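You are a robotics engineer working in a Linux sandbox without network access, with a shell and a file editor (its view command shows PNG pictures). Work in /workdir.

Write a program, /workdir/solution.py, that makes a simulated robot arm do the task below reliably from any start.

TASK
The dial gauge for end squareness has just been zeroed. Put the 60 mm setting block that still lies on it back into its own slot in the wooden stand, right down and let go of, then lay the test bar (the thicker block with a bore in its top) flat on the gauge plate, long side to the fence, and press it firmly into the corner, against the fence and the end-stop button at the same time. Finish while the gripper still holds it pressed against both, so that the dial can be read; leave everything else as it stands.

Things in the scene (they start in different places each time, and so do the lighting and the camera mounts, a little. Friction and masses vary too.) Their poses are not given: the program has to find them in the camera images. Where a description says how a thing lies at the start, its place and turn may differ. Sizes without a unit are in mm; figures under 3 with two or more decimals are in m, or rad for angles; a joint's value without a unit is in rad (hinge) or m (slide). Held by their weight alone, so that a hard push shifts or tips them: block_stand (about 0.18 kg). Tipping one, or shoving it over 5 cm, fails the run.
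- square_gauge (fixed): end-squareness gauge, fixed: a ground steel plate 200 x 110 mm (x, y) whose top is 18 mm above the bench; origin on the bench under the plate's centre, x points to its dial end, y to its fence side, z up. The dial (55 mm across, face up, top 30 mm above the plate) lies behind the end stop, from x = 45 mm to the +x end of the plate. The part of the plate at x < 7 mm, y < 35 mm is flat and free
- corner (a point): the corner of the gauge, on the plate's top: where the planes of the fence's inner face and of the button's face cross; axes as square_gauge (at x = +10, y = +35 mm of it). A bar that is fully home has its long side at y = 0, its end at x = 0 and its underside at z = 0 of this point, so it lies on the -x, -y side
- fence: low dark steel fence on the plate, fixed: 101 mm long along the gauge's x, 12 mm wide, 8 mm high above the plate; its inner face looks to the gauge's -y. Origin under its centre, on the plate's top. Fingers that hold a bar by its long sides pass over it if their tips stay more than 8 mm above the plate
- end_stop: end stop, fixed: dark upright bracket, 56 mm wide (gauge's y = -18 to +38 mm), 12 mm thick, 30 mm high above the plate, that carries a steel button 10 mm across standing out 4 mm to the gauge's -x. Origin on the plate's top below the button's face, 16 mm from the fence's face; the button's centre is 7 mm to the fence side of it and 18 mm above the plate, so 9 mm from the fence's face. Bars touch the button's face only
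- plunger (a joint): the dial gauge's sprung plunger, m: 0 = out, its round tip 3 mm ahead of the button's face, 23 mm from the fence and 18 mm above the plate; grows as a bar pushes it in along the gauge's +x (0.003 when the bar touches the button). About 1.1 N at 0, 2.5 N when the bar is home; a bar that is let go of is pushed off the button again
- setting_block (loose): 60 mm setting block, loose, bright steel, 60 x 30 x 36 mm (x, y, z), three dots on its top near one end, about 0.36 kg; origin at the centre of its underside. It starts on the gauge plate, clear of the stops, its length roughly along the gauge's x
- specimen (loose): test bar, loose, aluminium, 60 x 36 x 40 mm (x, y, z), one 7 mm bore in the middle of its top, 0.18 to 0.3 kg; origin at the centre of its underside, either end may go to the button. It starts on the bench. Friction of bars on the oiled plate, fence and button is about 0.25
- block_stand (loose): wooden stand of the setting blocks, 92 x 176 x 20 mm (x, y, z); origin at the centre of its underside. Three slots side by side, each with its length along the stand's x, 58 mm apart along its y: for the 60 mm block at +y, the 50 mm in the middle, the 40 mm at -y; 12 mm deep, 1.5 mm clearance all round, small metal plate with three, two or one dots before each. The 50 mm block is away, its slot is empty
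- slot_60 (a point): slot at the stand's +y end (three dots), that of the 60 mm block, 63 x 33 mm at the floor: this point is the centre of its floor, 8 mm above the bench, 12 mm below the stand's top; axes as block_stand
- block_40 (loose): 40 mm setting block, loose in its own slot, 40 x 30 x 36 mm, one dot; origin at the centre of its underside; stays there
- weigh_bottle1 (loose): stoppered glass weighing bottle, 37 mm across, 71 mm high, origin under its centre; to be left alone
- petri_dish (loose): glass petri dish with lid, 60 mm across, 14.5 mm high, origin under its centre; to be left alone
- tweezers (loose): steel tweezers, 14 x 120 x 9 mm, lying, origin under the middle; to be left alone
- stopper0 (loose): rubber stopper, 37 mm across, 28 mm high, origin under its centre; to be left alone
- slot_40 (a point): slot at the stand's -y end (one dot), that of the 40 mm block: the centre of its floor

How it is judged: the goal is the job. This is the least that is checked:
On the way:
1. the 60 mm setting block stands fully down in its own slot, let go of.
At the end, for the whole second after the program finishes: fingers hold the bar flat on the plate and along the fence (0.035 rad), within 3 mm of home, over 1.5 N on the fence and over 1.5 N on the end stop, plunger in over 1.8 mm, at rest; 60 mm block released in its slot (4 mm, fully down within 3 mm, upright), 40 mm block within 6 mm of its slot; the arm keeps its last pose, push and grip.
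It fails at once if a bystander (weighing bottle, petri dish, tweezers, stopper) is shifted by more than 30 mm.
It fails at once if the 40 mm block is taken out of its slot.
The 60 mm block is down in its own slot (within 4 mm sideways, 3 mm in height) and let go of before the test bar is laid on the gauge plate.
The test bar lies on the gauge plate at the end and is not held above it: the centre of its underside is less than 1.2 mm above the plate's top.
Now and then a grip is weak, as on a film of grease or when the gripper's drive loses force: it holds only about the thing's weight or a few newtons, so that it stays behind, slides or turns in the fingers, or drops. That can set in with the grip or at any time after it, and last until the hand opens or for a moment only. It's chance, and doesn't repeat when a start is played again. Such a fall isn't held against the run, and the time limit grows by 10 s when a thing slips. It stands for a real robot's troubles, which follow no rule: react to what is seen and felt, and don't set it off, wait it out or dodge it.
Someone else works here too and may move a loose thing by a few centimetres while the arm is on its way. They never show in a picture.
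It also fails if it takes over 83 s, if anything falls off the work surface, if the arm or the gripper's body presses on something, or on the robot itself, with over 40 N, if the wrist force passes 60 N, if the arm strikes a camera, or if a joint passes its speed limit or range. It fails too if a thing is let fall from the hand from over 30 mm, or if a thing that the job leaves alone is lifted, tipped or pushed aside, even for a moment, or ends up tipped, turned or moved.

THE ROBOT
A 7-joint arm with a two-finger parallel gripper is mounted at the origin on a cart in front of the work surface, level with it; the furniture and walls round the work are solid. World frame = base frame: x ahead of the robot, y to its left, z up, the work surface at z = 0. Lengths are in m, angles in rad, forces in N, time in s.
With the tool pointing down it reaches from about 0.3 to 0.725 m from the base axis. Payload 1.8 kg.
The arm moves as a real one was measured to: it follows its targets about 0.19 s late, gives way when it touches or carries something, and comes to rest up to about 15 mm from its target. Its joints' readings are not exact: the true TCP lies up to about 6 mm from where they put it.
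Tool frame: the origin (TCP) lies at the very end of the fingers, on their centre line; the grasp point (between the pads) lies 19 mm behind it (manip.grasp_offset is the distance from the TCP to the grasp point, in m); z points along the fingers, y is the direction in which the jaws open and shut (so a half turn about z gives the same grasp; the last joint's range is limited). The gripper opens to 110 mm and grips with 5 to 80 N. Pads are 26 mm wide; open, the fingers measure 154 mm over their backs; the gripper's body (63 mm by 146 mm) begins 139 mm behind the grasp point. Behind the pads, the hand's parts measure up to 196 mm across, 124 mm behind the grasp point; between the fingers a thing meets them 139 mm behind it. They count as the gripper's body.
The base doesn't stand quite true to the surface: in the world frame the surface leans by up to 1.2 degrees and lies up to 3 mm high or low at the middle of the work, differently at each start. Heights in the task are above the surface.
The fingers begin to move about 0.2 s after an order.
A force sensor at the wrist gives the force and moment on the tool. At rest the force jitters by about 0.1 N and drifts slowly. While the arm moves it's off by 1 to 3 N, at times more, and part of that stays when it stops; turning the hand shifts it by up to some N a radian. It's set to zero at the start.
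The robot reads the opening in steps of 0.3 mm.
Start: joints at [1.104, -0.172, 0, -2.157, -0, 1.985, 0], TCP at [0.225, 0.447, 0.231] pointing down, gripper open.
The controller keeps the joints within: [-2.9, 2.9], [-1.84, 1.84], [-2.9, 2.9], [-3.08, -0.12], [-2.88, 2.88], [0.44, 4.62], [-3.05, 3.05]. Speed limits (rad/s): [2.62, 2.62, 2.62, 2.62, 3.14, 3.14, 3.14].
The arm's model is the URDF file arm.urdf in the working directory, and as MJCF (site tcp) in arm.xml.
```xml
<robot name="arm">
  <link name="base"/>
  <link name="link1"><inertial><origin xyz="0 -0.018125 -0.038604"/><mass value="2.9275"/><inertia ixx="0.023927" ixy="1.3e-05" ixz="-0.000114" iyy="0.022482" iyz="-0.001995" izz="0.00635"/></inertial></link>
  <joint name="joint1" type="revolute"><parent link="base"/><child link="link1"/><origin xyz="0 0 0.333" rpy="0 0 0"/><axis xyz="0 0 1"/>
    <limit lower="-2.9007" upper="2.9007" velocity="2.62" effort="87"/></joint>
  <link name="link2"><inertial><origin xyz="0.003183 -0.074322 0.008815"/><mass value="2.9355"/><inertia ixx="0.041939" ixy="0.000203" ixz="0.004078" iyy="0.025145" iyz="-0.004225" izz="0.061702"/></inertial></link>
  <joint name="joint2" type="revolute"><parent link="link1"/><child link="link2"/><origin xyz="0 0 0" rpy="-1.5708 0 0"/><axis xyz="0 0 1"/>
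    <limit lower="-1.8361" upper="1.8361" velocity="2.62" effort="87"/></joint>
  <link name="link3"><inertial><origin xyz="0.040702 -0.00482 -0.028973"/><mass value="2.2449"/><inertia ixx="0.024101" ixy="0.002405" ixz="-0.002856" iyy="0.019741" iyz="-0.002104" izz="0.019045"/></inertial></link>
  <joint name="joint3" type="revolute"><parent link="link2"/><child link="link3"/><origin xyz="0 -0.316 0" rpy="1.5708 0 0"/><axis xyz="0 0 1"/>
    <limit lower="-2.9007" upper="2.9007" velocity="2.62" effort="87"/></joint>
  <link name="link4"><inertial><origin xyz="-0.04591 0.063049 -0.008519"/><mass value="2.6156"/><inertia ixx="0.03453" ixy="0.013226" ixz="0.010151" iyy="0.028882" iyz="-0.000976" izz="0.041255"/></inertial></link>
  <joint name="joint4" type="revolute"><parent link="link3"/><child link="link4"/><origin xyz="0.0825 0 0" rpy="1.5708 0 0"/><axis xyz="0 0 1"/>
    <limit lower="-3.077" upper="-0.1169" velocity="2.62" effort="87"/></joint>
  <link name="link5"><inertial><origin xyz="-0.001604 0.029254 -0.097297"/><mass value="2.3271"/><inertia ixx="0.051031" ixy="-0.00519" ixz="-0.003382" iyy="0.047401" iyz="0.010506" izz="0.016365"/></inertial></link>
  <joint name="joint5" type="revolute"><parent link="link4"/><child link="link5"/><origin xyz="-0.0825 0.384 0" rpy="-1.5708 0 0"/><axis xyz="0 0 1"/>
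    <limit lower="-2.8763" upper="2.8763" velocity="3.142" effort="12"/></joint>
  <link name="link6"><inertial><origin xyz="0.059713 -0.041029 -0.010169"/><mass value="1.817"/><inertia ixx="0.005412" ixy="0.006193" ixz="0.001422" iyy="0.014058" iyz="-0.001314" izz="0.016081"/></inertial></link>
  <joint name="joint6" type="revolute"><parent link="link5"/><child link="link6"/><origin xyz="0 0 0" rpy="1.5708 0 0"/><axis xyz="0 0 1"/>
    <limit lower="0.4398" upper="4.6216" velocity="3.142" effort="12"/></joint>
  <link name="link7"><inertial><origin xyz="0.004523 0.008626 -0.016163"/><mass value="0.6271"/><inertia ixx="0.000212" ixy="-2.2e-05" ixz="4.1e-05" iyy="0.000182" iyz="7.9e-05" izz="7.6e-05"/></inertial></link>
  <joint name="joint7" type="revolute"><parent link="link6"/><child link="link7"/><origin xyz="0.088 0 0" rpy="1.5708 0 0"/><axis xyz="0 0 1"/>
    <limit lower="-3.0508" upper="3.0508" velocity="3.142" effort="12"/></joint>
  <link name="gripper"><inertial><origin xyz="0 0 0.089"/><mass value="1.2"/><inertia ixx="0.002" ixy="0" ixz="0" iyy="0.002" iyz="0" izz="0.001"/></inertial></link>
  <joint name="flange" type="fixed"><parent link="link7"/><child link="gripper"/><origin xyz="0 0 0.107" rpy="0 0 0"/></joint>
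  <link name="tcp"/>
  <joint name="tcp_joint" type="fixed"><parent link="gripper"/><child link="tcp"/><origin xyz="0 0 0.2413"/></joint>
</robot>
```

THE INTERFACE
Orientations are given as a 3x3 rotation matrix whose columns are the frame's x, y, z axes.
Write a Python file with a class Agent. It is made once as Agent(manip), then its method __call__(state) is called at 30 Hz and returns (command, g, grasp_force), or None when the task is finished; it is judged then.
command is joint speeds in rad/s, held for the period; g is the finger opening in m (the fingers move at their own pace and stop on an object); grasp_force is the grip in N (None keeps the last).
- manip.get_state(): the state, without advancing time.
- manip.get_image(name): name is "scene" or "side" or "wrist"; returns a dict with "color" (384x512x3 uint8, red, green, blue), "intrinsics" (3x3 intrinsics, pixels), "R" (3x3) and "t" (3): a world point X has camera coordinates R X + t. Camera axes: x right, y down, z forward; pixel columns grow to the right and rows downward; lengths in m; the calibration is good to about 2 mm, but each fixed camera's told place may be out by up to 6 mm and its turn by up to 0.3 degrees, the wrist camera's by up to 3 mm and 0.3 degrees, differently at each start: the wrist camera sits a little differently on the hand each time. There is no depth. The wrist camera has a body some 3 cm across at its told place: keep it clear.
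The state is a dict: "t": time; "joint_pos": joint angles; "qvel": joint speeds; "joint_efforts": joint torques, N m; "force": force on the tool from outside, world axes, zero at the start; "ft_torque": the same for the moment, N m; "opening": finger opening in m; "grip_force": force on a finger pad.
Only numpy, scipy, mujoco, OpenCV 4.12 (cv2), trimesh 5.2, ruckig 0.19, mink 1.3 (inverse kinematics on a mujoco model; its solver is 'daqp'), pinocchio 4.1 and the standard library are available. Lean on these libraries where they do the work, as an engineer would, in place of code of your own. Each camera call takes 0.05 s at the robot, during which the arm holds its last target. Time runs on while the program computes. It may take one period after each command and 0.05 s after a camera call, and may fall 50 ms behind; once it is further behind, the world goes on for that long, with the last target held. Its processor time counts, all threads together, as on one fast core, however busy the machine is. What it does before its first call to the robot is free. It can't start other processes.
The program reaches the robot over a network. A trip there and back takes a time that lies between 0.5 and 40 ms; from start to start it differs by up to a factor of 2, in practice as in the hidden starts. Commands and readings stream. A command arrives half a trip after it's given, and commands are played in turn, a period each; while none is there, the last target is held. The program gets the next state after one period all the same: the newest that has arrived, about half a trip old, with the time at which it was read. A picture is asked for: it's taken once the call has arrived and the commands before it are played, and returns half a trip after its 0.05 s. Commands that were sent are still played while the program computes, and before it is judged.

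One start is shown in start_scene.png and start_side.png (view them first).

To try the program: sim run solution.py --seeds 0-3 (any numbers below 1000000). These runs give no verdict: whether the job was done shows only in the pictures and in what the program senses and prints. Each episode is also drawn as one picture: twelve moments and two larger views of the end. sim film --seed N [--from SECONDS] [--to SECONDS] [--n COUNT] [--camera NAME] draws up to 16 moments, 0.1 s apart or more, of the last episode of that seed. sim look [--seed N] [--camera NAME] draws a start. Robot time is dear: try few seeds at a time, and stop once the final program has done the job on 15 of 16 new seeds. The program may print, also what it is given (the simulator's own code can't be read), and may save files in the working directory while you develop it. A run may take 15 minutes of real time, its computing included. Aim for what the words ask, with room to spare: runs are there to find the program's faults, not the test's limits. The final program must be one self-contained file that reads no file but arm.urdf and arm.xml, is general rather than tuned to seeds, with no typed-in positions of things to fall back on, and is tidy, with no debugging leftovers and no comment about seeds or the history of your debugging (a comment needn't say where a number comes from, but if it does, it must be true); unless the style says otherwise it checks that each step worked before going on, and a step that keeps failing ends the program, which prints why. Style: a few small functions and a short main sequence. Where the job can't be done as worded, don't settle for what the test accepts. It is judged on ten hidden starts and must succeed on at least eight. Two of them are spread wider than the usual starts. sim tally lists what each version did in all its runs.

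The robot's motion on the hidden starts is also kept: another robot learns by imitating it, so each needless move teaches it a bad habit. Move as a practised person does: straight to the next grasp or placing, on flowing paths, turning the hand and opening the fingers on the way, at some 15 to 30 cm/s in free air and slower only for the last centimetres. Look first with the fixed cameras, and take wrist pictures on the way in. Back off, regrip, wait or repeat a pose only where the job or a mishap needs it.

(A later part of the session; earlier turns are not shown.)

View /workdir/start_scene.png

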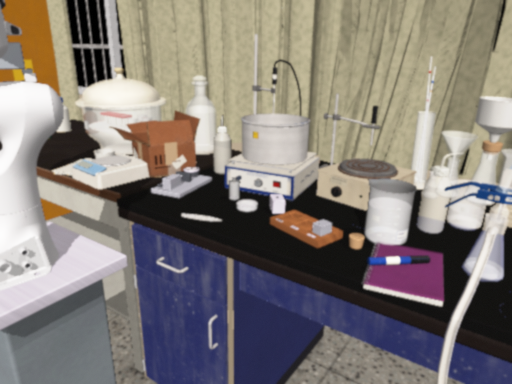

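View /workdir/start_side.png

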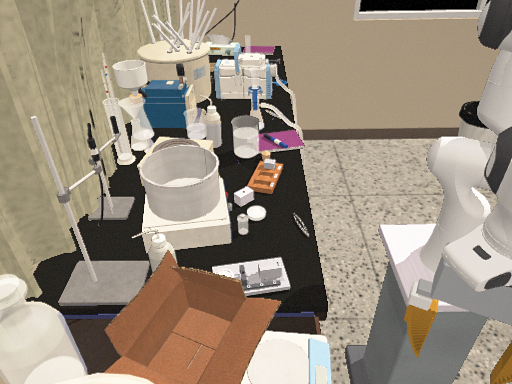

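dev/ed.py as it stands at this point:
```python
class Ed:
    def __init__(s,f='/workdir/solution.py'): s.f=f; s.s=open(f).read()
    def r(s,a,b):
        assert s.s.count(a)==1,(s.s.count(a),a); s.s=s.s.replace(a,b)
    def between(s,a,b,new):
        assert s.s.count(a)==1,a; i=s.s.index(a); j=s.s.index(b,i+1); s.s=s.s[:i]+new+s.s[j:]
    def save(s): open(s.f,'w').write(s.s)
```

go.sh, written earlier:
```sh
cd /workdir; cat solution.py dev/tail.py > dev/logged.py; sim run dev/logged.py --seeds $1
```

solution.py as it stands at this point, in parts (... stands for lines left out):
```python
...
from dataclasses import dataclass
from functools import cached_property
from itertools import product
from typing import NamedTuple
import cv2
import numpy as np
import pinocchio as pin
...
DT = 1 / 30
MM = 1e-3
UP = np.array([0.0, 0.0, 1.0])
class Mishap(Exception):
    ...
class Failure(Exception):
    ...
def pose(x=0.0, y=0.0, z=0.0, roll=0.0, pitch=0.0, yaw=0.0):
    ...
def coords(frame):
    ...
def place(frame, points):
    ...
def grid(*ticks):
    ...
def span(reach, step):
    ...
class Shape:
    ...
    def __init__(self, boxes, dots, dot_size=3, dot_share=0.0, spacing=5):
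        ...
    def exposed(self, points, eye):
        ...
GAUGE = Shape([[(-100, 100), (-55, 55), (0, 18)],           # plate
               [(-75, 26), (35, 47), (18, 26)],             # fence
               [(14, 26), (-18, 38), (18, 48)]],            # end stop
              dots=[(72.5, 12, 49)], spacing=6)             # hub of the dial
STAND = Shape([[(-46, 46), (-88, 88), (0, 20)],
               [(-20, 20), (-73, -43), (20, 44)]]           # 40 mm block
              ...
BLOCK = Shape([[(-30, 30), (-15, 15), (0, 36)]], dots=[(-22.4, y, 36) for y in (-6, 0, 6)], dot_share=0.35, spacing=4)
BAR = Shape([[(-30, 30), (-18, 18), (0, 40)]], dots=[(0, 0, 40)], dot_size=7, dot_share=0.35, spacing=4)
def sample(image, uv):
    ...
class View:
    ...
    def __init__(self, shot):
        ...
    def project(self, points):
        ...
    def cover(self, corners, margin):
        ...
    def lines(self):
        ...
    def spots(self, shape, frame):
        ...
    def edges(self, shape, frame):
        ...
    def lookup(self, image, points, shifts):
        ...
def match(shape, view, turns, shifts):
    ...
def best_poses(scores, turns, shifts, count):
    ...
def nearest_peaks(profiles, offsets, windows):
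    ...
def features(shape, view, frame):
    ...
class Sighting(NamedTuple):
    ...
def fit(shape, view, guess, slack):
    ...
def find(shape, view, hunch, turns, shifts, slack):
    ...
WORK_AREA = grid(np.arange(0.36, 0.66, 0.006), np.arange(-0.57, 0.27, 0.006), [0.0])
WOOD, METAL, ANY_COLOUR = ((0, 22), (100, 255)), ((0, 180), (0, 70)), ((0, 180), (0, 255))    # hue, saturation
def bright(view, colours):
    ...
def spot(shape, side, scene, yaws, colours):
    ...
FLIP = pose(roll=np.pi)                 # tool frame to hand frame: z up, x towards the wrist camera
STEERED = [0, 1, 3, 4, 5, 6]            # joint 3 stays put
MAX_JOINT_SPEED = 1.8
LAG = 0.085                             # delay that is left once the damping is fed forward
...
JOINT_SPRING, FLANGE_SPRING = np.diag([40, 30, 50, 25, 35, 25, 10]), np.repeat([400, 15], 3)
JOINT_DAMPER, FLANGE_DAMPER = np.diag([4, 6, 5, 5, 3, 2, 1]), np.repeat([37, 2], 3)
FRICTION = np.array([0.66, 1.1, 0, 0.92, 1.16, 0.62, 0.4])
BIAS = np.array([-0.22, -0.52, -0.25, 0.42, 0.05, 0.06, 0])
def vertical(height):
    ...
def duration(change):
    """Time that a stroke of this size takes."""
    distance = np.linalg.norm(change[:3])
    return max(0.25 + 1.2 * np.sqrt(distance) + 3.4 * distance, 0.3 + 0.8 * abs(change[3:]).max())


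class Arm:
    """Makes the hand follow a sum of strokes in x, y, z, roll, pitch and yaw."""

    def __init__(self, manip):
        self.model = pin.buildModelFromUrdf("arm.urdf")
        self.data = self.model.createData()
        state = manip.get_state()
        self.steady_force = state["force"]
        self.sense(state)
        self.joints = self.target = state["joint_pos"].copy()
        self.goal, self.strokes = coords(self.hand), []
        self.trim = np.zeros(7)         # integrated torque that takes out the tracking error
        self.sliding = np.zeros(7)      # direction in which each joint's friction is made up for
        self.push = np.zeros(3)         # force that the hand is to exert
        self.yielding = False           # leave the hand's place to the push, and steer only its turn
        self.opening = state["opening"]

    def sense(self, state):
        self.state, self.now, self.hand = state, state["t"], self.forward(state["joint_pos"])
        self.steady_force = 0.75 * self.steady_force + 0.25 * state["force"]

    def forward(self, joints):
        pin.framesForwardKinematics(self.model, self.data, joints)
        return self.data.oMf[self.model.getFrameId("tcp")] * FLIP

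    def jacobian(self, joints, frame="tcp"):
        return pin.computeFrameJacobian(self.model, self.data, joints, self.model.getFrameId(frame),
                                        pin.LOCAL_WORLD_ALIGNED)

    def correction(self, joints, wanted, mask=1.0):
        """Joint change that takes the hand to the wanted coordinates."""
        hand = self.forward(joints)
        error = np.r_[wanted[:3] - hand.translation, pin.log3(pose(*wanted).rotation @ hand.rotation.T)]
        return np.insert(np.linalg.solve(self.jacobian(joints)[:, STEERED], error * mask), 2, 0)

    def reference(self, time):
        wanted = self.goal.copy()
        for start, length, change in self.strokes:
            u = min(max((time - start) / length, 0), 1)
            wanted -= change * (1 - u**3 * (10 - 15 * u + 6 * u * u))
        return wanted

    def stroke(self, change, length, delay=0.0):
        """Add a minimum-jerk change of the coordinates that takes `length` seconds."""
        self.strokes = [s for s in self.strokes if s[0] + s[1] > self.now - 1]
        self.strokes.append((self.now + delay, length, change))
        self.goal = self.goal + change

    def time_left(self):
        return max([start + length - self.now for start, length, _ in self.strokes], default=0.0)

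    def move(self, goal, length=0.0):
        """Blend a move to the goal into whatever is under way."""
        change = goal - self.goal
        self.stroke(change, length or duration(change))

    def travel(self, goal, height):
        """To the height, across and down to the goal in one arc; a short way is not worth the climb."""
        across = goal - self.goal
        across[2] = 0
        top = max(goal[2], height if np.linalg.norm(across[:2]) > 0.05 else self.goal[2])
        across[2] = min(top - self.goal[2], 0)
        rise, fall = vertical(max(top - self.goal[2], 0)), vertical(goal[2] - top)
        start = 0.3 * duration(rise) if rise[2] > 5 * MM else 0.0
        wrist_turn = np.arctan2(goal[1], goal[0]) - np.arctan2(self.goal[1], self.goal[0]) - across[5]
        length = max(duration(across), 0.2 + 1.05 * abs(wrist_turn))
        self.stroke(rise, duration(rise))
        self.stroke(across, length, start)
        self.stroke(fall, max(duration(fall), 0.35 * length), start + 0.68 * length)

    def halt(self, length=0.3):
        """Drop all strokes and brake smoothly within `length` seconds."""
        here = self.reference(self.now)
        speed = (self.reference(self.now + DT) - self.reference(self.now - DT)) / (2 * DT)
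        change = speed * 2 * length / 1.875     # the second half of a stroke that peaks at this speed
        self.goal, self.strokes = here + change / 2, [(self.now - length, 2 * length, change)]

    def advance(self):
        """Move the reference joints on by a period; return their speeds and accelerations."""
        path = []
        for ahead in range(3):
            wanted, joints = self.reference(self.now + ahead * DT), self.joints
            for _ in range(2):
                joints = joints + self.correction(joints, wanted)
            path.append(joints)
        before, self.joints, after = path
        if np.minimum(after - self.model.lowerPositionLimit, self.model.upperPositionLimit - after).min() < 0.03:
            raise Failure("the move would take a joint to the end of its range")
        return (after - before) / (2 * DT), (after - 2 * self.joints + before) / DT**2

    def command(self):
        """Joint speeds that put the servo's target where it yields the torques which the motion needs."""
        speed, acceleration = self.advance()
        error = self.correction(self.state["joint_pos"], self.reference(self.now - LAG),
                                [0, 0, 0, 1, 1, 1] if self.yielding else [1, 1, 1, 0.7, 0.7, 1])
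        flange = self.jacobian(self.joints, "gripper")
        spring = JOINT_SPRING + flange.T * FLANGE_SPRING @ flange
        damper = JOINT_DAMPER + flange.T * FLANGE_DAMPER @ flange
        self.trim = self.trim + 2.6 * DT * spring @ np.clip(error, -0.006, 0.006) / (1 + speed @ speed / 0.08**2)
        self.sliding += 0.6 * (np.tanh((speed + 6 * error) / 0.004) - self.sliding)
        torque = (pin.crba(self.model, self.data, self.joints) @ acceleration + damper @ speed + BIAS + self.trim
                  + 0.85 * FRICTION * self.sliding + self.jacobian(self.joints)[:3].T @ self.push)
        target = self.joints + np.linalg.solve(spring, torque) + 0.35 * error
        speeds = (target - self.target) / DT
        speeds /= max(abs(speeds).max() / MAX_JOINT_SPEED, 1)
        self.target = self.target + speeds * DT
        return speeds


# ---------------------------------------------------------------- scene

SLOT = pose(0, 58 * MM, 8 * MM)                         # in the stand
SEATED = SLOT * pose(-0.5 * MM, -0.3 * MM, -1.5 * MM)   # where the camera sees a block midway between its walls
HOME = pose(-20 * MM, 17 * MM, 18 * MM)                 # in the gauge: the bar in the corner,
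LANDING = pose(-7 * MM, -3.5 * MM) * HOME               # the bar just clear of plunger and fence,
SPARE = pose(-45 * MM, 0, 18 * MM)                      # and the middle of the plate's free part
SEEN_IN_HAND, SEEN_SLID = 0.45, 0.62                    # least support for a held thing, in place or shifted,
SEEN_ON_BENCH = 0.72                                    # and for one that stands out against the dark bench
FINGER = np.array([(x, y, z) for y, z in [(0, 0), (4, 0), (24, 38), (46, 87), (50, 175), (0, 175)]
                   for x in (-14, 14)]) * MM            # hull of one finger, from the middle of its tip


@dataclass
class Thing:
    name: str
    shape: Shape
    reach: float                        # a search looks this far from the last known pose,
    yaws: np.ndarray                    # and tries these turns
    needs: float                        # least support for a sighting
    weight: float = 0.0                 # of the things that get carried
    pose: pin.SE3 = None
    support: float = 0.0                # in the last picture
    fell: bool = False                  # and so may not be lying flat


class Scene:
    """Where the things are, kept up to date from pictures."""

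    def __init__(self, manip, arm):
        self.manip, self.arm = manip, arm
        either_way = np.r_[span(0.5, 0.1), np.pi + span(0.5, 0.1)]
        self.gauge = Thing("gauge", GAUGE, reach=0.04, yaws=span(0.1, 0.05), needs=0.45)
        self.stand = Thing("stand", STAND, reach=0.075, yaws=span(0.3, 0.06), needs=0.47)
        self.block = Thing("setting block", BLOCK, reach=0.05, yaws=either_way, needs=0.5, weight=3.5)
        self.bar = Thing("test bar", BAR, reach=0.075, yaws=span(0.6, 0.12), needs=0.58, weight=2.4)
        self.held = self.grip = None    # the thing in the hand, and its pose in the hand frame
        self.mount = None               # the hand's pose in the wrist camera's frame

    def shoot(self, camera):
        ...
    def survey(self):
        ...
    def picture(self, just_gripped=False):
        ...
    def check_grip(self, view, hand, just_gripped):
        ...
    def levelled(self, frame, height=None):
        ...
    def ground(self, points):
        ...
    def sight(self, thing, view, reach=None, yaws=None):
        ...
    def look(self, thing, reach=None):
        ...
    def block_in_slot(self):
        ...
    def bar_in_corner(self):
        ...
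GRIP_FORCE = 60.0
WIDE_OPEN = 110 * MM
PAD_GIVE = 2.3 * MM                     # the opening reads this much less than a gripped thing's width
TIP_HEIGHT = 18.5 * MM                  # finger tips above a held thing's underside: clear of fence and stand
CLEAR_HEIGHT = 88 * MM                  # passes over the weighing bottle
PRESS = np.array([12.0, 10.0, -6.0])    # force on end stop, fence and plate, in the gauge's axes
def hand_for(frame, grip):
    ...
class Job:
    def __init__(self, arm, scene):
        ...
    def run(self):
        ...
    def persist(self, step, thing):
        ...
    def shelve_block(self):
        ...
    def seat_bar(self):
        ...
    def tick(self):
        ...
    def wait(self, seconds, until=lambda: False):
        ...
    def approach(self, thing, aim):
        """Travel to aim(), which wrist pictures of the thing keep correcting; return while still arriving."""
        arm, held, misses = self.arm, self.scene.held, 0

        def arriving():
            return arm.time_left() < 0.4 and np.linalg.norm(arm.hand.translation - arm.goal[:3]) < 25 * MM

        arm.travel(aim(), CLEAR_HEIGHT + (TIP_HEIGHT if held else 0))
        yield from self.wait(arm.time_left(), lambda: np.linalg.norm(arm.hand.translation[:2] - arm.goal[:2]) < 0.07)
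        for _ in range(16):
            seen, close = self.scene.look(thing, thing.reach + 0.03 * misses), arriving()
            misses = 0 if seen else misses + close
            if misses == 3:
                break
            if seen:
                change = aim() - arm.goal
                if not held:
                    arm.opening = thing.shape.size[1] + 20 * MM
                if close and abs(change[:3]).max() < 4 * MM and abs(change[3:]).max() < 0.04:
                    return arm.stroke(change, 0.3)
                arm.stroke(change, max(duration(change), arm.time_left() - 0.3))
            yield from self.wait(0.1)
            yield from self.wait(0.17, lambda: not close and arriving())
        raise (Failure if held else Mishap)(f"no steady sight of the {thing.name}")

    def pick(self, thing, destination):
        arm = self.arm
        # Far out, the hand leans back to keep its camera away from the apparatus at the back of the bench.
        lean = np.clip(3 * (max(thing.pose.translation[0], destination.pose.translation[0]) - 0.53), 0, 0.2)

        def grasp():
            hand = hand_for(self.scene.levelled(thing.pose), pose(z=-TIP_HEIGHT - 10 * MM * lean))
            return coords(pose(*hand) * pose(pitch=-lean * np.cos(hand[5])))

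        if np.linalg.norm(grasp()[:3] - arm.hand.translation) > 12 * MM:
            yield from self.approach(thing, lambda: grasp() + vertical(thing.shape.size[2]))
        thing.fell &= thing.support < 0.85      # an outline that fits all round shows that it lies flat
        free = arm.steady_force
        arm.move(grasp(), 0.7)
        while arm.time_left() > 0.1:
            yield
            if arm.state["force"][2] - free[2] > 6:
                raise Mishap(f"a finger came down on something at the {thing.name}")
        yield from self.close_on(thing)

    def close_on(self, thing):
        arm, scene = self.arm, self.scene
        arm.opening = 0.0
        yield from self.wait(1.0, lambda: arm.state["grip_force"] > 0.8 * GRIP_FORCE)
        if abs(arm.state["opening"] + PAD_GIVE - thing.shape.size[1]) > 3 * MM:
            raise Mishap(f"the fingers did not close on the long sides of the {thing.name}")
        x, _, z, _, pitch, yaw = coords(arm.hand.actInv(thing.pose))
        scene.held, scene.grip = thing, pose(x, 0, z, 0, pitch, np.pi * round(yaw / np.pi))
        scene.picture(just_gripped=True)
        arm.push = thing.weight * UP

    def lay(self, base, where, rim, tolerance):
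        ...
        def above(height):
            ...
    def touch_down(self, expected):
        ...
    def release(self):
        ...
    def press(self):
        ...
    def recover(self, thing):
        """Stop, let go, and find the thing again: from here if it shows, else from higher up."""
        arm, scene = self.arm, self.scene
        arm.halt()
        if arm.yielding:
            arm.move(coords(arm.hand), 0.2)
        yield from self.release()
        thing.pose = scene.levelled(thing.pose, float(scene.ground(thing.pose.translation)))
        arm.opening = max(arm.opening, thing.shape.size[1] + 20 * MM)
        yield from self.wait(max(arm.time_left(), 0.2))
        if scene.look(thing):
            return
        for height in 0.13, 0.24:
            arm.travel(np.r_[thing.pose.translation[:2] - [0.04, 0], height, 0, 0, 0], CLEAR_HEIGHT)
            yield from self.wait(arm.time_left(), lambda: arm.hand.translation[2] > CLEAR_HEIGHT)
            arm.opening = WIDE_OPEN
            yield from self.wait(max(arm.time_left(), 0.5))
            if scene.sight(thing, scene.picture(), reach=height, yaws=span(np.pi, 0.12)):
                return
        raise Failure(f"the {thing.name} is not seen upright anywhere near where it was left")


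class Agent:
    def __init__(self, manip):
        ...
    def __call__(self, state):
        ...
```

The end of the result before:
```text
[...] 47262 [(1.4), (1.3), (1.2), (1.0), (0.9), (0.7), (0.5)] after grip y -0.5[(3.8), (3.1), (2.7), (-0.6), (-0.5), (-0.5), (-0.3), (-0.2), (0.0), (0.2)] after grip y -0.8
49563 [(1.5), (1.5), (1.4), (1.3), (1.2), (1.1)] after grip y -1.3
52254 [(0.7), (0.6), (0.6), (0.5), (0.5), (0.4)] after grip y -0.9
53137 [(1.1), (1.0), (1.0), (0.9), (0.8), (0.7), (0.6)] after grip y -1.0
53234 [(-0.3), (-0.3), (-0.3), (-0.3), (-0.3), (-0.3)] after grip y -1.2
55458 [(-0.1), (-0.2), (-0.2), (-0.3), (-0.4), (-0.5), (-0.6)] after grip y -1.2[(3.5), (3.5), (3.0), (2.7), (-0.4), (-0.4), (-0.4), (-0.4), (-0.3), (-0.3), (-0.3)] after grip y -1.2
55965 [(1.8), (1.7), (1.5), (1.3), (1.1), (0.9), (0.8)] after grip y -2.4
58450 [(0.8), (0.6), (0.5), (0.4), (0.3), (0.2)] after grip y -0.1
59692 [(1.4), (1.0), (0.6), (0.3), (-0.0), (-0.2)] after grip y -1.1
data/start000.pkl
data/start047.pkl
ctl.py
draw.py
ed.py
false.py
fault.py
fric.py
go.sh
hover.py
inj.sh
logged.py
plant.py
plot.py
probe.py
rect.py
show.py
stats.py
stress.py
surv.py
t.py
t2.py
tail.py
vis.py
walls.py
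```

```bash
cd /workdir && python3 - <<'E'
import sys; sys.path.insert(0,'dev')
from ed import Ed
e=Ed()
e.r("""SEEN_IN_HAND, SEEN_SLID =""","""FAR_OUT = 0.53                                          # beyond this x, the hand nears the apparatus at the back
SEEN_IN_HAND, SEEN_SLID =""")
e.r("""    fell: bool = False                  # and so may not be lying flat
""",'''    fell: bool = False                  # and so may not be lying flat

    @property
    def cramped(self):
        """From 0 to 1: how far a finger has to reach in between it and the apparatus at the back."""
        return np.clip((self.pose.translation[0] - FAR_OUT) / 0.03, 0, 1) * self.pose.rotation[1, 0] ** 2

    @property
    def opening(self):
        """Of the fingers as they come down on either side of it."""
        return self.shape.size[1] + (20 - 11 * self.cramped) * MM
''')
e.r("""        self.held = self.grip = None    # the thing in the hand, and its pose in the hand frame
""","""        self.held = None                # the thing in the hand,
        self.grip = pose()              # and its pose in the hand frame
""")
e.r("""                    arm.opening = thing.shape.size[1] + 20 * MM
""","""                    arm.opening = thing.opening
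""")
e.r("max(arm.opening, thing.shape.size[1] + 20 * MM)","max(arm.opening, thing.opening)")
e.between("""    def pick(self, thing, destination):""","""    def close_on""",'''    def pick(self, thing, destination):
        """Grip a thing by its long sides. Far out, the hand leans back to keep its camera clear, and grips higher."""
        arm, scene = self.arm, self.scene
        lean = np.clip(3 * (max(thing.pose.translation[0], destination.pose.translation[0]) - FAR_OUT), 0, 0.2)
        midway = scene.grip.translation[1]      # where the last grip showed the middle of the jaws to be

        def above(height):
            tips = TIP_HEIGHT + (10 * lean + 8 * thing.cramped) * MM
            hand = hand_for(scene.levelled(thing.pose), pose(0, midway, -tips))
            return coords(pose(*hand) * pose(pitch=-lean * np.cos(hand[5]))) + vertical(height)

        if np.linalg.norm(above(0)[:3] - arm.hand.translation) > 12 * MM:
            yield from self.approach(thing, lambda: above(thing.shape.size[2]))
        thing.fell &= thing.support < 0.85      # an outline that fits all round shows that it lies flat
        free = arm.steady_force
        arm.move(above(0), 0.7)
        while arm.time_left() > 0.1:
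            yield
            if arm.state["force"][2] - free[2] > 6:
                arm.halt(0.1)
                arm.move(above(thing.shape.size[2]))
                yield from self.wait(arm.time_left())
                raise Mishap(f"a finger came down on something at the {thing.name}")
        yield from self.close_on(thing)

''')
e.save()
E
awk 'length>120' solution.py; sh dev/go.sh 211 | tee /tmp/o; K=$(grep -o 'log [0-9]*' /tmp/o | cut -d' ' -f2); OMP_NUM_THREADS=1 python3 dev/show.py $K 8 17
```

View /workdir/pics/plot.png

```text
seed 211: ran (16.62 s, 0.56 s of it while the program computed)
  peaks (forces smoothed over 0.04 s; joint_speed as a share of its limit): {'wrist_N': 16.07, 'joint_speed': 0.53}; upsets: ['specimen was moved 22 mm at 3.0 s']
  printed:
    slot [  0.37  -1.1   -0.34  -0.22  -1.82 -14.18] 0.78
    home [  -0.89    0.26   -2.12   -1.     -1.22 3140.18] 0.84 felt [12.13  9.86 -6.39]
    Done: the setting block is in its slot and the test bar is pressed home.
    log 39228
seed 211 drawn, picture: /workdir/pics/film_105_211.png
1 run
11 9.38 z87 BAR [ 575.2 -115.1    1.1    1.2    0.1 1597.4] 0.94
12 9.72 z88 BAR [ 575.1 -115.     1.     1.1    0.3 1596.7] 0.53
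13 10.01 z84 BAR [ 574.6 -115.3    0.7    1.     0.4 1609.1] 0.95
14 10.93 z29 BAR(h) [  -0.6   -0.7  -28.5    0.    -7.3 3141.4] 0.95
15 12.22 z104 BAR(h) [  -0.7   -0.7  -29.     0.1   -8.1 3140.7] 0.84 GAUGE [590.   40.1   2.5   1.1   0.5  97.4] 0.71
16 12.57 z100 BAR(h) [  -1.    -0.6  -28.9    0.1   -8.7 3141.4] 0.88 GAUGE [591.4  39.4   3.    0.7   2.   94.5] 0.83
17 12.72 z88 BAR(h) [   -1.     -0.6   -28.2    -0.     -9.4 -3141.3] 0.86 GAUGE [591.8  39.3   1.9  -1.2   3.8  91.8] 0.87
18 12.87 z75 BAR(h) [   -1.2    -0.5   -29.7    -0.     -9.7 -3140.8] 0.87 GAUGE [592.1  39.4   2.   -1.5   3.6  89.8] 0.87
19 15.32 z49 BAR(h) [   -1.8    -0.6   -30.8    -0.    -10.9 -3141. ] 0.84 GAUGE [592.8  40.2   2.4  -1.7   2.4  90.7] 0.86
```

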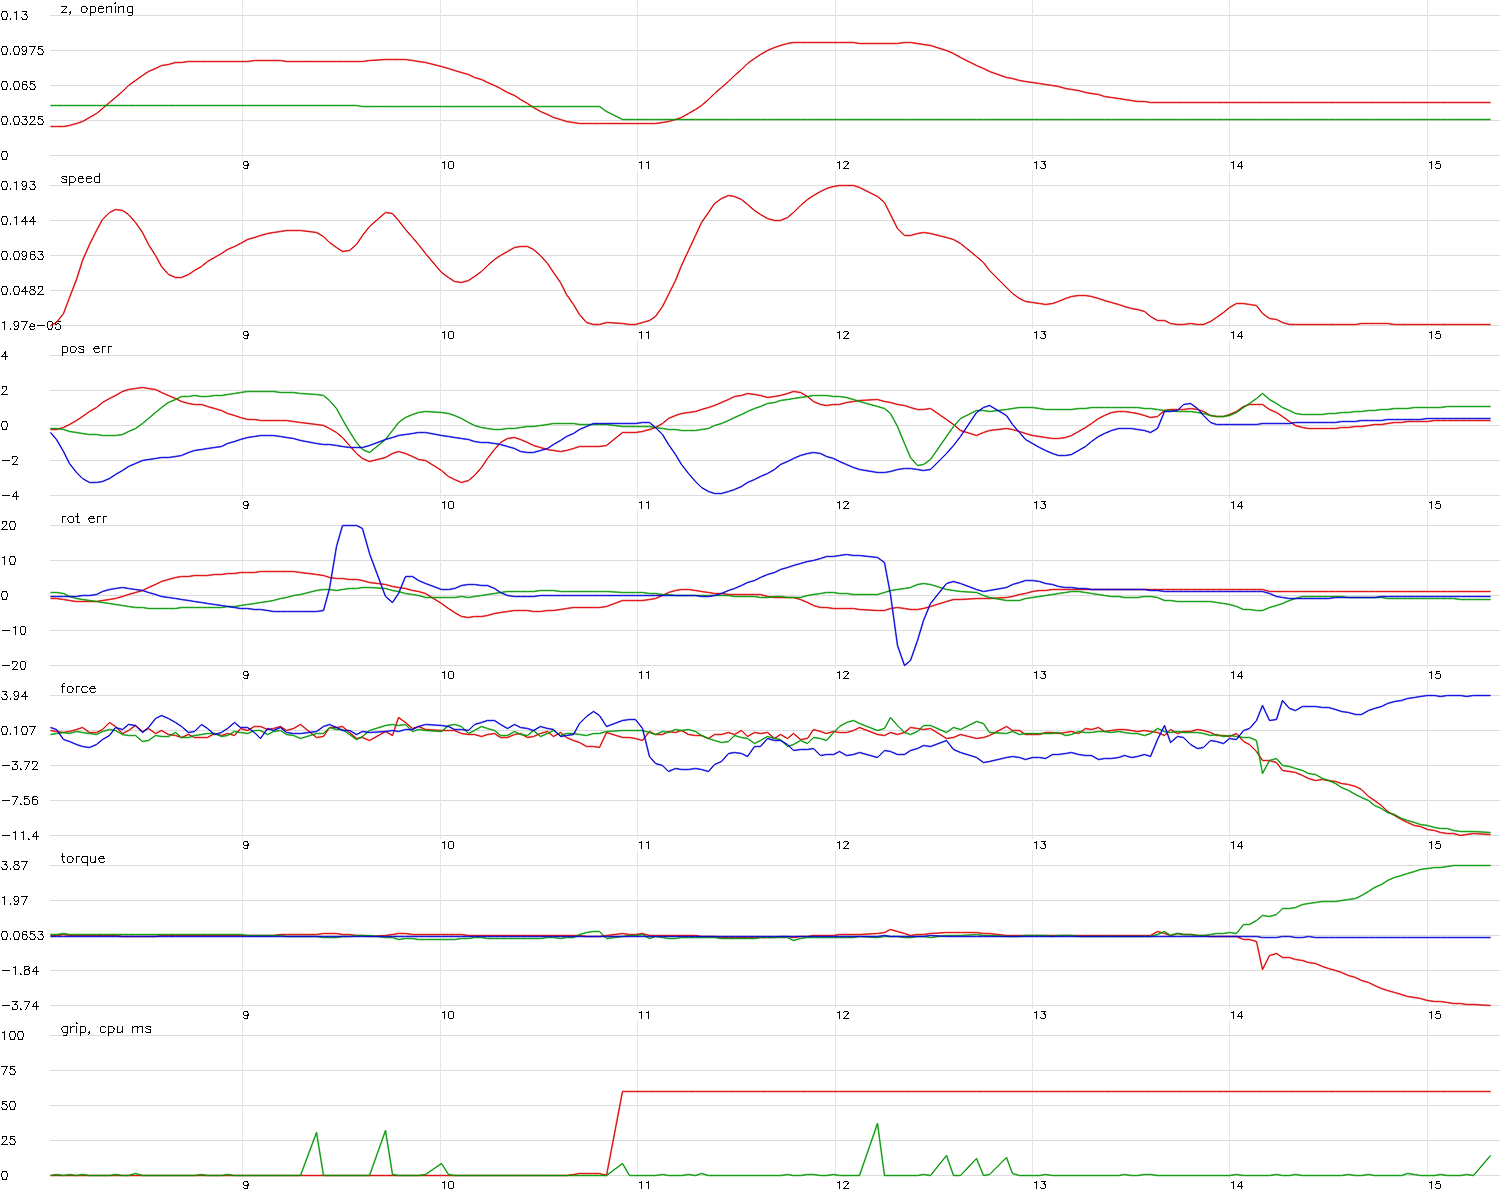

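```bash
cd /workdir && python3 - <<'E'
import sys; sys.path.insert(0,'dev')
from ed import Ed
e=Ed()
e.r("(10 * lean + 8 * thing.cramped) * MM","max(10 * lean, 8 * thing.cramped) * MM")
e.r("CLEAR_HEIGHT + (TIP_HEIGHT if held else 0))","CLEAR_HEIGHT - (self.scene.grip.translation[2] if held else 0))")
e.save()
E
sh dev/go.sh 101,124 | tee /tmp/o; for K in $(grep -o 'log [0-9]*' /tmp/o | cut -d' ' -f2); do OMP_NUM_THREADS=1 python3 dev/show.py $K 9 20 | grep BAR; cp pics/plot.png pics/p_$K.png; done; python3 - <<'E'
import cv2,re,numpy as np
ks=re.findall(r'log (\d+)',open('/tmp/o').read()); ims=[cv2.imread('/workdir/pics/p_%s.png'%k) for k in ks]
cv2.imwrite('/workdir/pics/t.png',np.vstack([np.vstack([i[:510],i[680:850]]) for i in ims]))
E
```

View /workdir/pics/t.png

```text
seed 101: ran (19.13 s, 0.55 s of it while the program computed)
  peaks (forces smoothed over 0.04 s; joint_speed as a share of its limit): {'wrist_N': 15.58, 'joint_speed': 0.42}
  printed:
    slot [  0.82  -0.77  -1.32   0.65  -0.82 -20.94] 0.76
    home [-0.85 -0.06 -1.22 -2.45  3.57  0.1 ] 0.79 felt [11.68  9.81 -5.87]
    Done: the setting block is in its slot and the test bar is pressed home.
    log 32242
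seed 124: ran (20.7 s, 0.5 s of it while the program computed)
  peaks (forces smoothed over 0.04 s; joint_speed as a share of its limit): {'wrist_N': 15.86, 'joint_speed': 0.54}
  printed:
    slot [ 0.23 -0.93 -1.24  2.52 -0.41 -3.22] 0.84
    home [ 0.33  0.16  0.67  1.53 -2.21 -3.21] 0.79 felt [12.3   9.57 -6.34]
    Done: the setting block is in its slot and the test bar is pressed home.
    log 33511
seed 101 drawn, picture: /workdir/pics/film_107_101.png
seed 124 drawn, picture: /workdir/pics/film_107_124.png
2 run
12 12.06 z88 BAR [ 504.1 -263.2    1.3  -19.2    2.9  667.7] 0.62
13 12.41 z75 BAR [ 503.2 -263.6   -0.8  -19.3    2.2  653.2] 0.98
14 12.76 z58 BAR [ 503.5 -263.6   -0.4  -19.2    1.8  647.9] 0.95
15 13.71 z18 BAR(h) [  0.3  -1.4 -18.    0.1  -2.8   0.3] 0.88
16 14.67 z104 BAR(h) [  0.2  -1.4 -18.1   0.2  -3.6   0.7] 0.90 GAUGE [ 487.4 -396.1    0.1  -19.2   -9.1   66.8] 0.78
17 15.02 z102 BAR(h) [  0.   -1.3 -18.7   0.3  -3.9   1.3] 0.88 GAUGE [ 486.1 -395.    -0.4  -20.4   -9.1   65.8] 0.87
18 15.23 z79 BAR(h) [ -0.1  -1.3 -19.1   0.4  -4.3   1.9] 0.87 GAUGE [ 486.2 -394.8   -0.3  -20.8   -8.3   65.9] 0.84
19 15.38 z63 BAR(h) [ -0.2  -1.2 -19.7   0.5  -4.8   2.5] 0.81 GAUGE [ 486.5 -394.8   -0.2  -23.7   -8.8   66.5] 0.84
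20 17.83 z36 BAR(h) [ -0.7  -1.2 -20.5   0.5  -4.1   3.2] 0.79 GAUGE [ 487.3 -393.9   -0.5  -21.6  -12.5   67. ] 0.84
12 13.41 z88 BAR [  582.6  -288.5    -0.6   -18.      9.4 -1183.3] 0.99
13 13.76 z76 BAR [  581.8  -287.9    -3.3   -18.4     9.8 -1188.3] 0.91
14 14.68 z22 BAR(h) [  0.3  -1.2 -25.2  -0.1  50.7  -0.6] 0.90
15 16.23 z112 BAR(h) [  0.3  -0.9 -25.   -0.3  50.7  -0.3] 0.87 GAUGE [ 532.3 -478.6   -2.7    3.1   21.6  159.5] 0.88
16 16.62 z103 BAR(h) [  0.2  -0.8 -25.6  -0.4  50.9  -0.1] 0.73 GAUGE [ 531.8 -478.5   -3.1    1.7   22.7  158.3] 0.89
17 16.80 z80 BAR(h) [  0.3  -1.  -25.9  -0.4  50.8  -0.6] 0.64 GAUGE [ 532.  -478.5   -3.2    0.8   22.1  158.8] 0.89
18 16.98 z64 BAR(h) [  0.4  -1.1 -25.7  -0.6  50.1  -1.2] 0.74 GAUGE [ 532.1 -478.5   -3.1    1.5   21.5  159.4] 0.87
19 19.40 z40 BAR(h) [  0.6  -1.1 -24.7  -0.6  48.7  -1.7] 0.79 GAUGE [ 533.  -477.3   -3.5    0.6   20.6  161. ] 0.83
```

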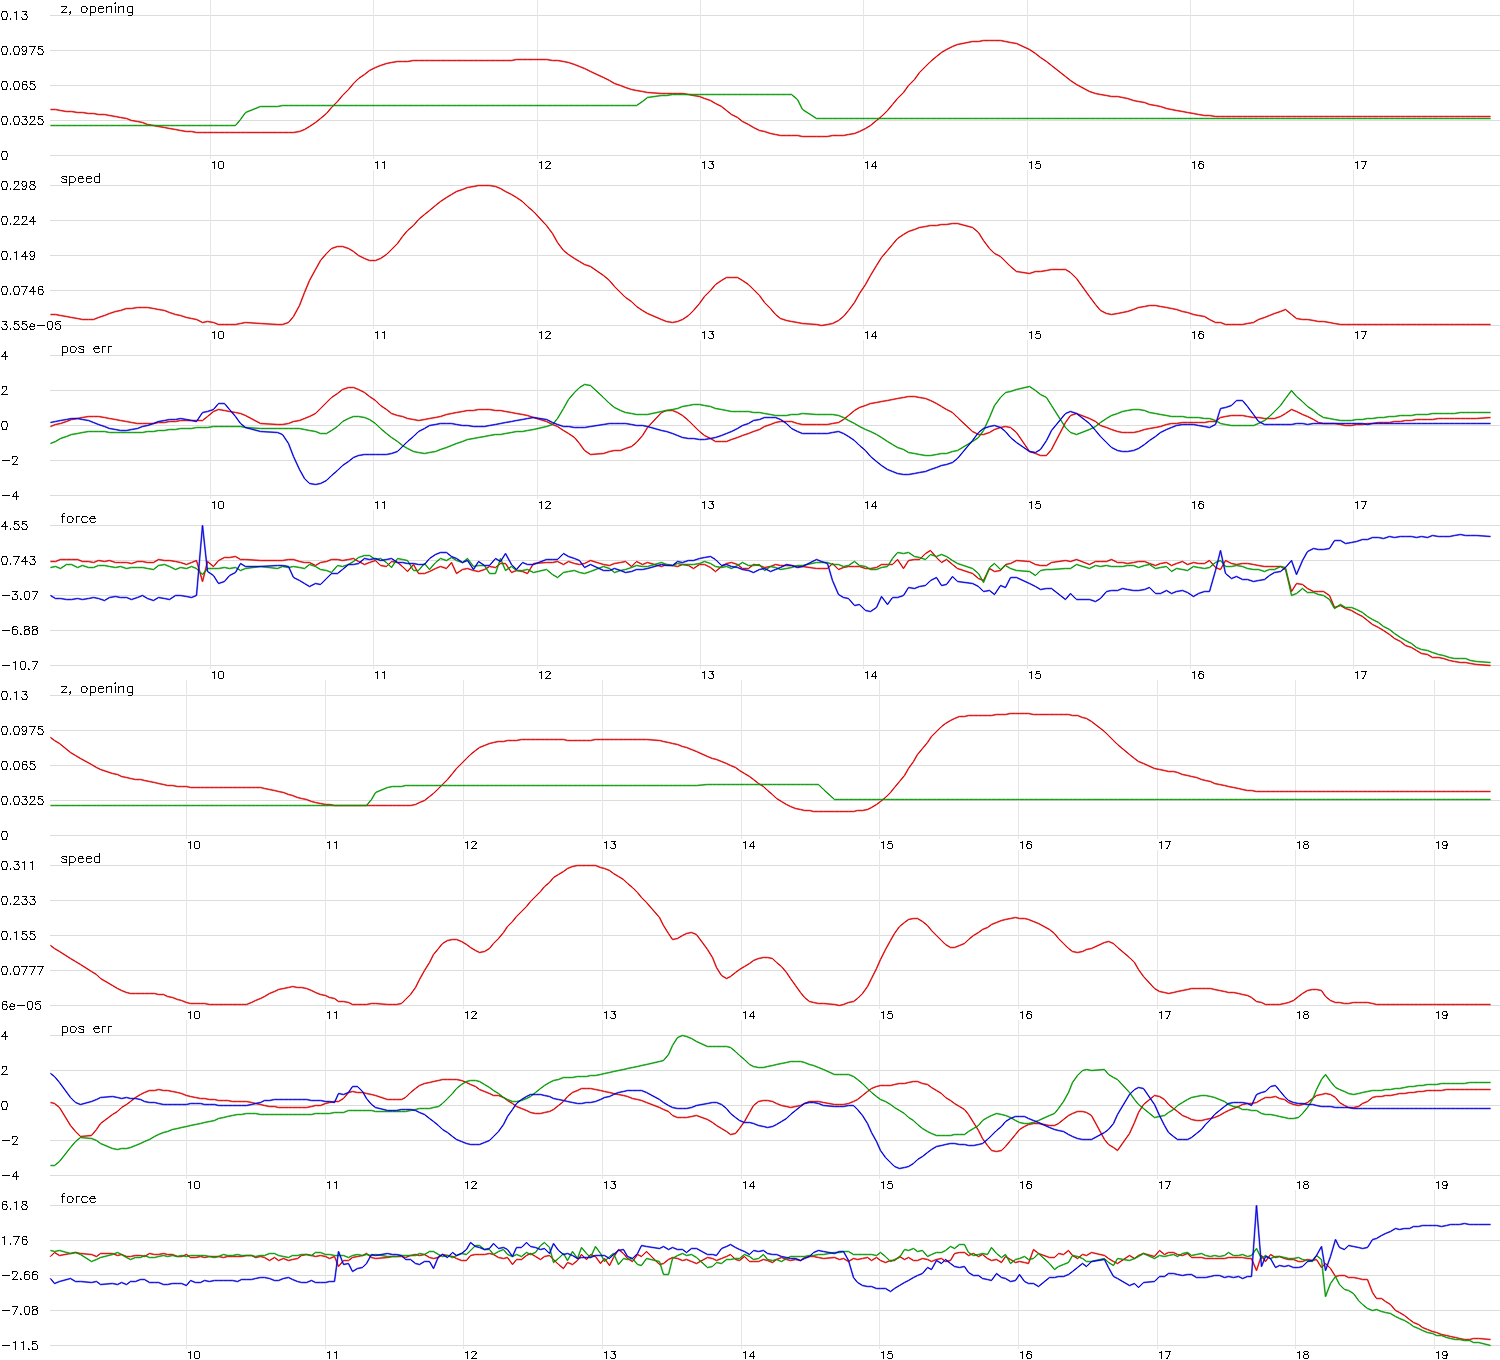

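```bash
cd /workdir && OMP_NUM_THREADS=1 python3 - <<'E'
import pickle,glob,numpy as np,sys,os
sys.path.insert(0,'.')
from solution import *
np.set_printoptions(precision=1,suppress=True,linewidth=200)
P=lambda *c:pose(*(np.array(c)*1e-3))
b=P(554.4,-281.5,38.3,-13.6,-107.3,234.3)*P(-3.6,-.8,-19.9,-.5,103,-3.1)
print('graze',coords((P(567.2,-337.5,-.2,-12.4,-7,230.5)*SEATED).actInv(b))*1e3)
A=[]
for fn in sorted(glob.glob('data/run_*.pkl'),key=os.path.getmtime):
    L=pickle.load(open(fn,'rb')); T=L['ticks']; F=L['finds']; S=L['shots']
    mount=pin.SE3(S[2]['R'],S[2]['t'])*pose(*T[0]['hand']); H=lambda i:pin.SE3(S[i]['R'],S[i]['t']).actInv(mount)
    aft=[f for f in F if f['name']=='STAND' and not S[f['shot']]['held']]
    if not aft: continue
    k=aft[0]['shot']; g=[f for f in F if f['name']=='BLOCK' and f['shot']==k-1]; post=[f for f in F if f['name']=='BLOCK' and f['shot']==k]
    if not g or not post or post[0]['support']<.6: continue
    grip=H(k-1).actInv(pin.SE3(g[0]['T'])); ref=pin.SE3(aft[0]['T'])*SEATED
    c=[coords(ref.actInv(pose(*x['hand'])*grip))*1e3 for x in T if S[k-1]['time']<x['t']<S[k]['time']]
    rim=min(c,key=lambda c:abs(c[2]-12)); end=coords(ref.actInv(H(k)*grip))*1e3; seen=coords(ref.actInv(pin.SE3(post[0]['T'])))*1e3
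    A.append(np.r_[rim[[0,1,5]],end[[0,1,5]],seen[[0,1,5]]]); print(fn[9:14],'rim',rim[[0,1,5]],'end',end[[0,1,2,5]],'seen',seen[[0,1,2,5]])
print(np.mean(A,0),np.std(A,0))
E
cat dev/walls.py | head -50
```

```text
graze [-0.5 -1.6 12.5 -1.3  2.7 -0.6]
59692 rim [-0.6  0.5  2.3] end [-0.3 -0.1 -3.   2.1] seen [ 0.9 -0.3 -1.7  9.6]
33057 rim [0.1 0.9 1.8] end [ 0.3  0.6 -1.3  1. ] seen [ 0.3  0.5 -1.9  6.9]
35205 rim [ 0.9 -0.3 -2.5] end [ 0.7 -0.4 -0.4 -2.3] seen [ 0.7 -0.2 -1.2 -5.8]
33963 rim [ 0.6 -0.4 -0. ] end [ 0.5 -0.4 -1.6 -0.4] seen [ 0.7 -0.  -1.9 -2.7]
35073 rim [-0.6 -0.2 -4.9] end [ 0.  -0.5 -0.9 -4.4] seen [ 0.6 -0.4 -0.2 -4.8]
31227 rim [-0.6 -1.1 -0.2] end [-0.6 -0.9 -0.9 -0.5] seen [-0.2 -0.9 -1.2 -3.6]
58450 rim [-0.9 -0.5  1.1] end [-0.7 -0.4 -1.4  1.5] seen [-0.9 -0.5 -2.4 -0.3]
49563 rim [-1.1 -0.8  0.7] end [-0.7 -0.7 -2.1  2.3] seen [  0.6  -1.2  -0.3 -12. ]
27433 rim [0.  0.2 0. ] end [-0.2  0.4 -1.6 -0.3] seen [-0.3 -0.1 -2.2 -7.2]
39689 rim [-1.  -1.   2.3] end [-0.9 -0.6 -1.7  2.4] seen [-2.6  0.3 -5.4 12. ]
53234 rim [-0.4 -1.2  0.1] end [-0.4 -0.6 -1.7  0.3] seen [-0.6 -0.5 -2.7  2.4]
55965 rim [-0.3 -1.3  1.8] end [ 0.1 -0.8 -1.7  1.7] seen [ 0.2 -0.2 -2.1 -1.1]
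47262 rim [-0.3  0.3  3.4] end [ 0.1 -0.1 -0.9  3.4] seen [ 0.6 -0.1 -0.1  1.1]
47188 rim [ 3.7 -2.7  3.8] end [ 1.3  0.6 24.3  5. ] seen [  2.4  -1.2   2.  -10. ]
32878 rim [-0.  -0.6 -3.1] end [-0.  -0.4 -0.8 -2.7] seen [  0.5  -1.6  -0.5 -30.5]
53137 rim [-0.5 -1.2 -1.1] end [-0.  -0.8 -1.4 -0.9] seen [-0.  -0.7 -1.6 -3.9]
55458 rim [-0.7  0.1  0.6] end [-0.2 -0.4 -0.7  0.2] seen [  0.1  -0.8  -0.6 -17.2]
39603 rim [ 0.2 -0.3 -1.4] end [-0.2 -0.  -1.8 -0.8] seen [ 0.5 -0.6 -1.  -9.9]
52254 rim [-1.   0.2 -0.2] end [-0.6 -0.1 -1.  -0.4] seen [ 0.2 -0.6 -0.4 -3.5]
33860 rim [ 0.1 -0.1 -3.1] end [ 0.5  0.1 -0.9 -2.1] seen [ 0.9  0.1 -0.3 -0.7]
39228 rim [-0.6 -0.6 -1.8] end [-0.3 -0.7 -0.8 -1.6] seen [  0.4  -1.1  -0.3 -14.2]
33511 rim [-0.8 -1.   2.3] end [ 0.  -0.8 -1.2  1.9] seen [ 0.2 -0.9 -1.2 -3.2]
32242 rim [ 0.3 -1.  -1.7] end [ 0.3 -0.5 -1.5 -1.6] seen [  0.8  -0.8  -1.3 -20.9]
[-0.2 -0.5  0.  -0.1 -0.3  0.2  0.3 -0.5 -5.2] [1.  0.7 2.2 0.5 0.4 2.1 0.9 0.5 9.4]
"""Put the 60 mm setting block back into its slot, then press the test bar into the gauge's corner.

The fixed cameras give rough places; wrist pictures taken on the way in refine them by fitting
box models to edges and dots. Moves are sums of overlapping minimum-jerk strokes. Steps that take
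time are generators, which yield once per control period. The main sequence is Job.run.
"""
from dataclasses import dataclass
from functools import cached_property
from itertools import product
from typing import NamedTuple

import cv2
import numpy as np
import pinocchio as pin

cv2.setNumThreads(1)

DT = 1 / 30
MM = 1e-3
UP = np.array([0.0, 0.0, 1.0])


class Mishap(Exception):
    """A step did not work out, and can be tried again."""


class Failure(Exception):
    """The job cannot go on."""


# ---------------------------------------------------------------- geometry

def pose(x=0.0, y=0.0, z=0.0, roll=0.0, pitch=0.0, yaw=0.0):
    return pin.SE3(pin.rpy.rpyToMatrix(np.array([roll, pitch, yaw], float)), np.array([x, y, z], float))


def coords(frame):
    """x, y, z, roll, pitch, yaw of a pose."""
    return np.r_[frame.translation, pin.rpy.matrixToRpy(frame.rotation)]


def place(frame, points):
    return points @ frame.rotation.T + frame.translation


def grid(*ticks):
    return np.stack(np.meshgrid(*ticks, indexing="ij"), -1).reshape(-1, len(ticks))


def span(reach, step):
```

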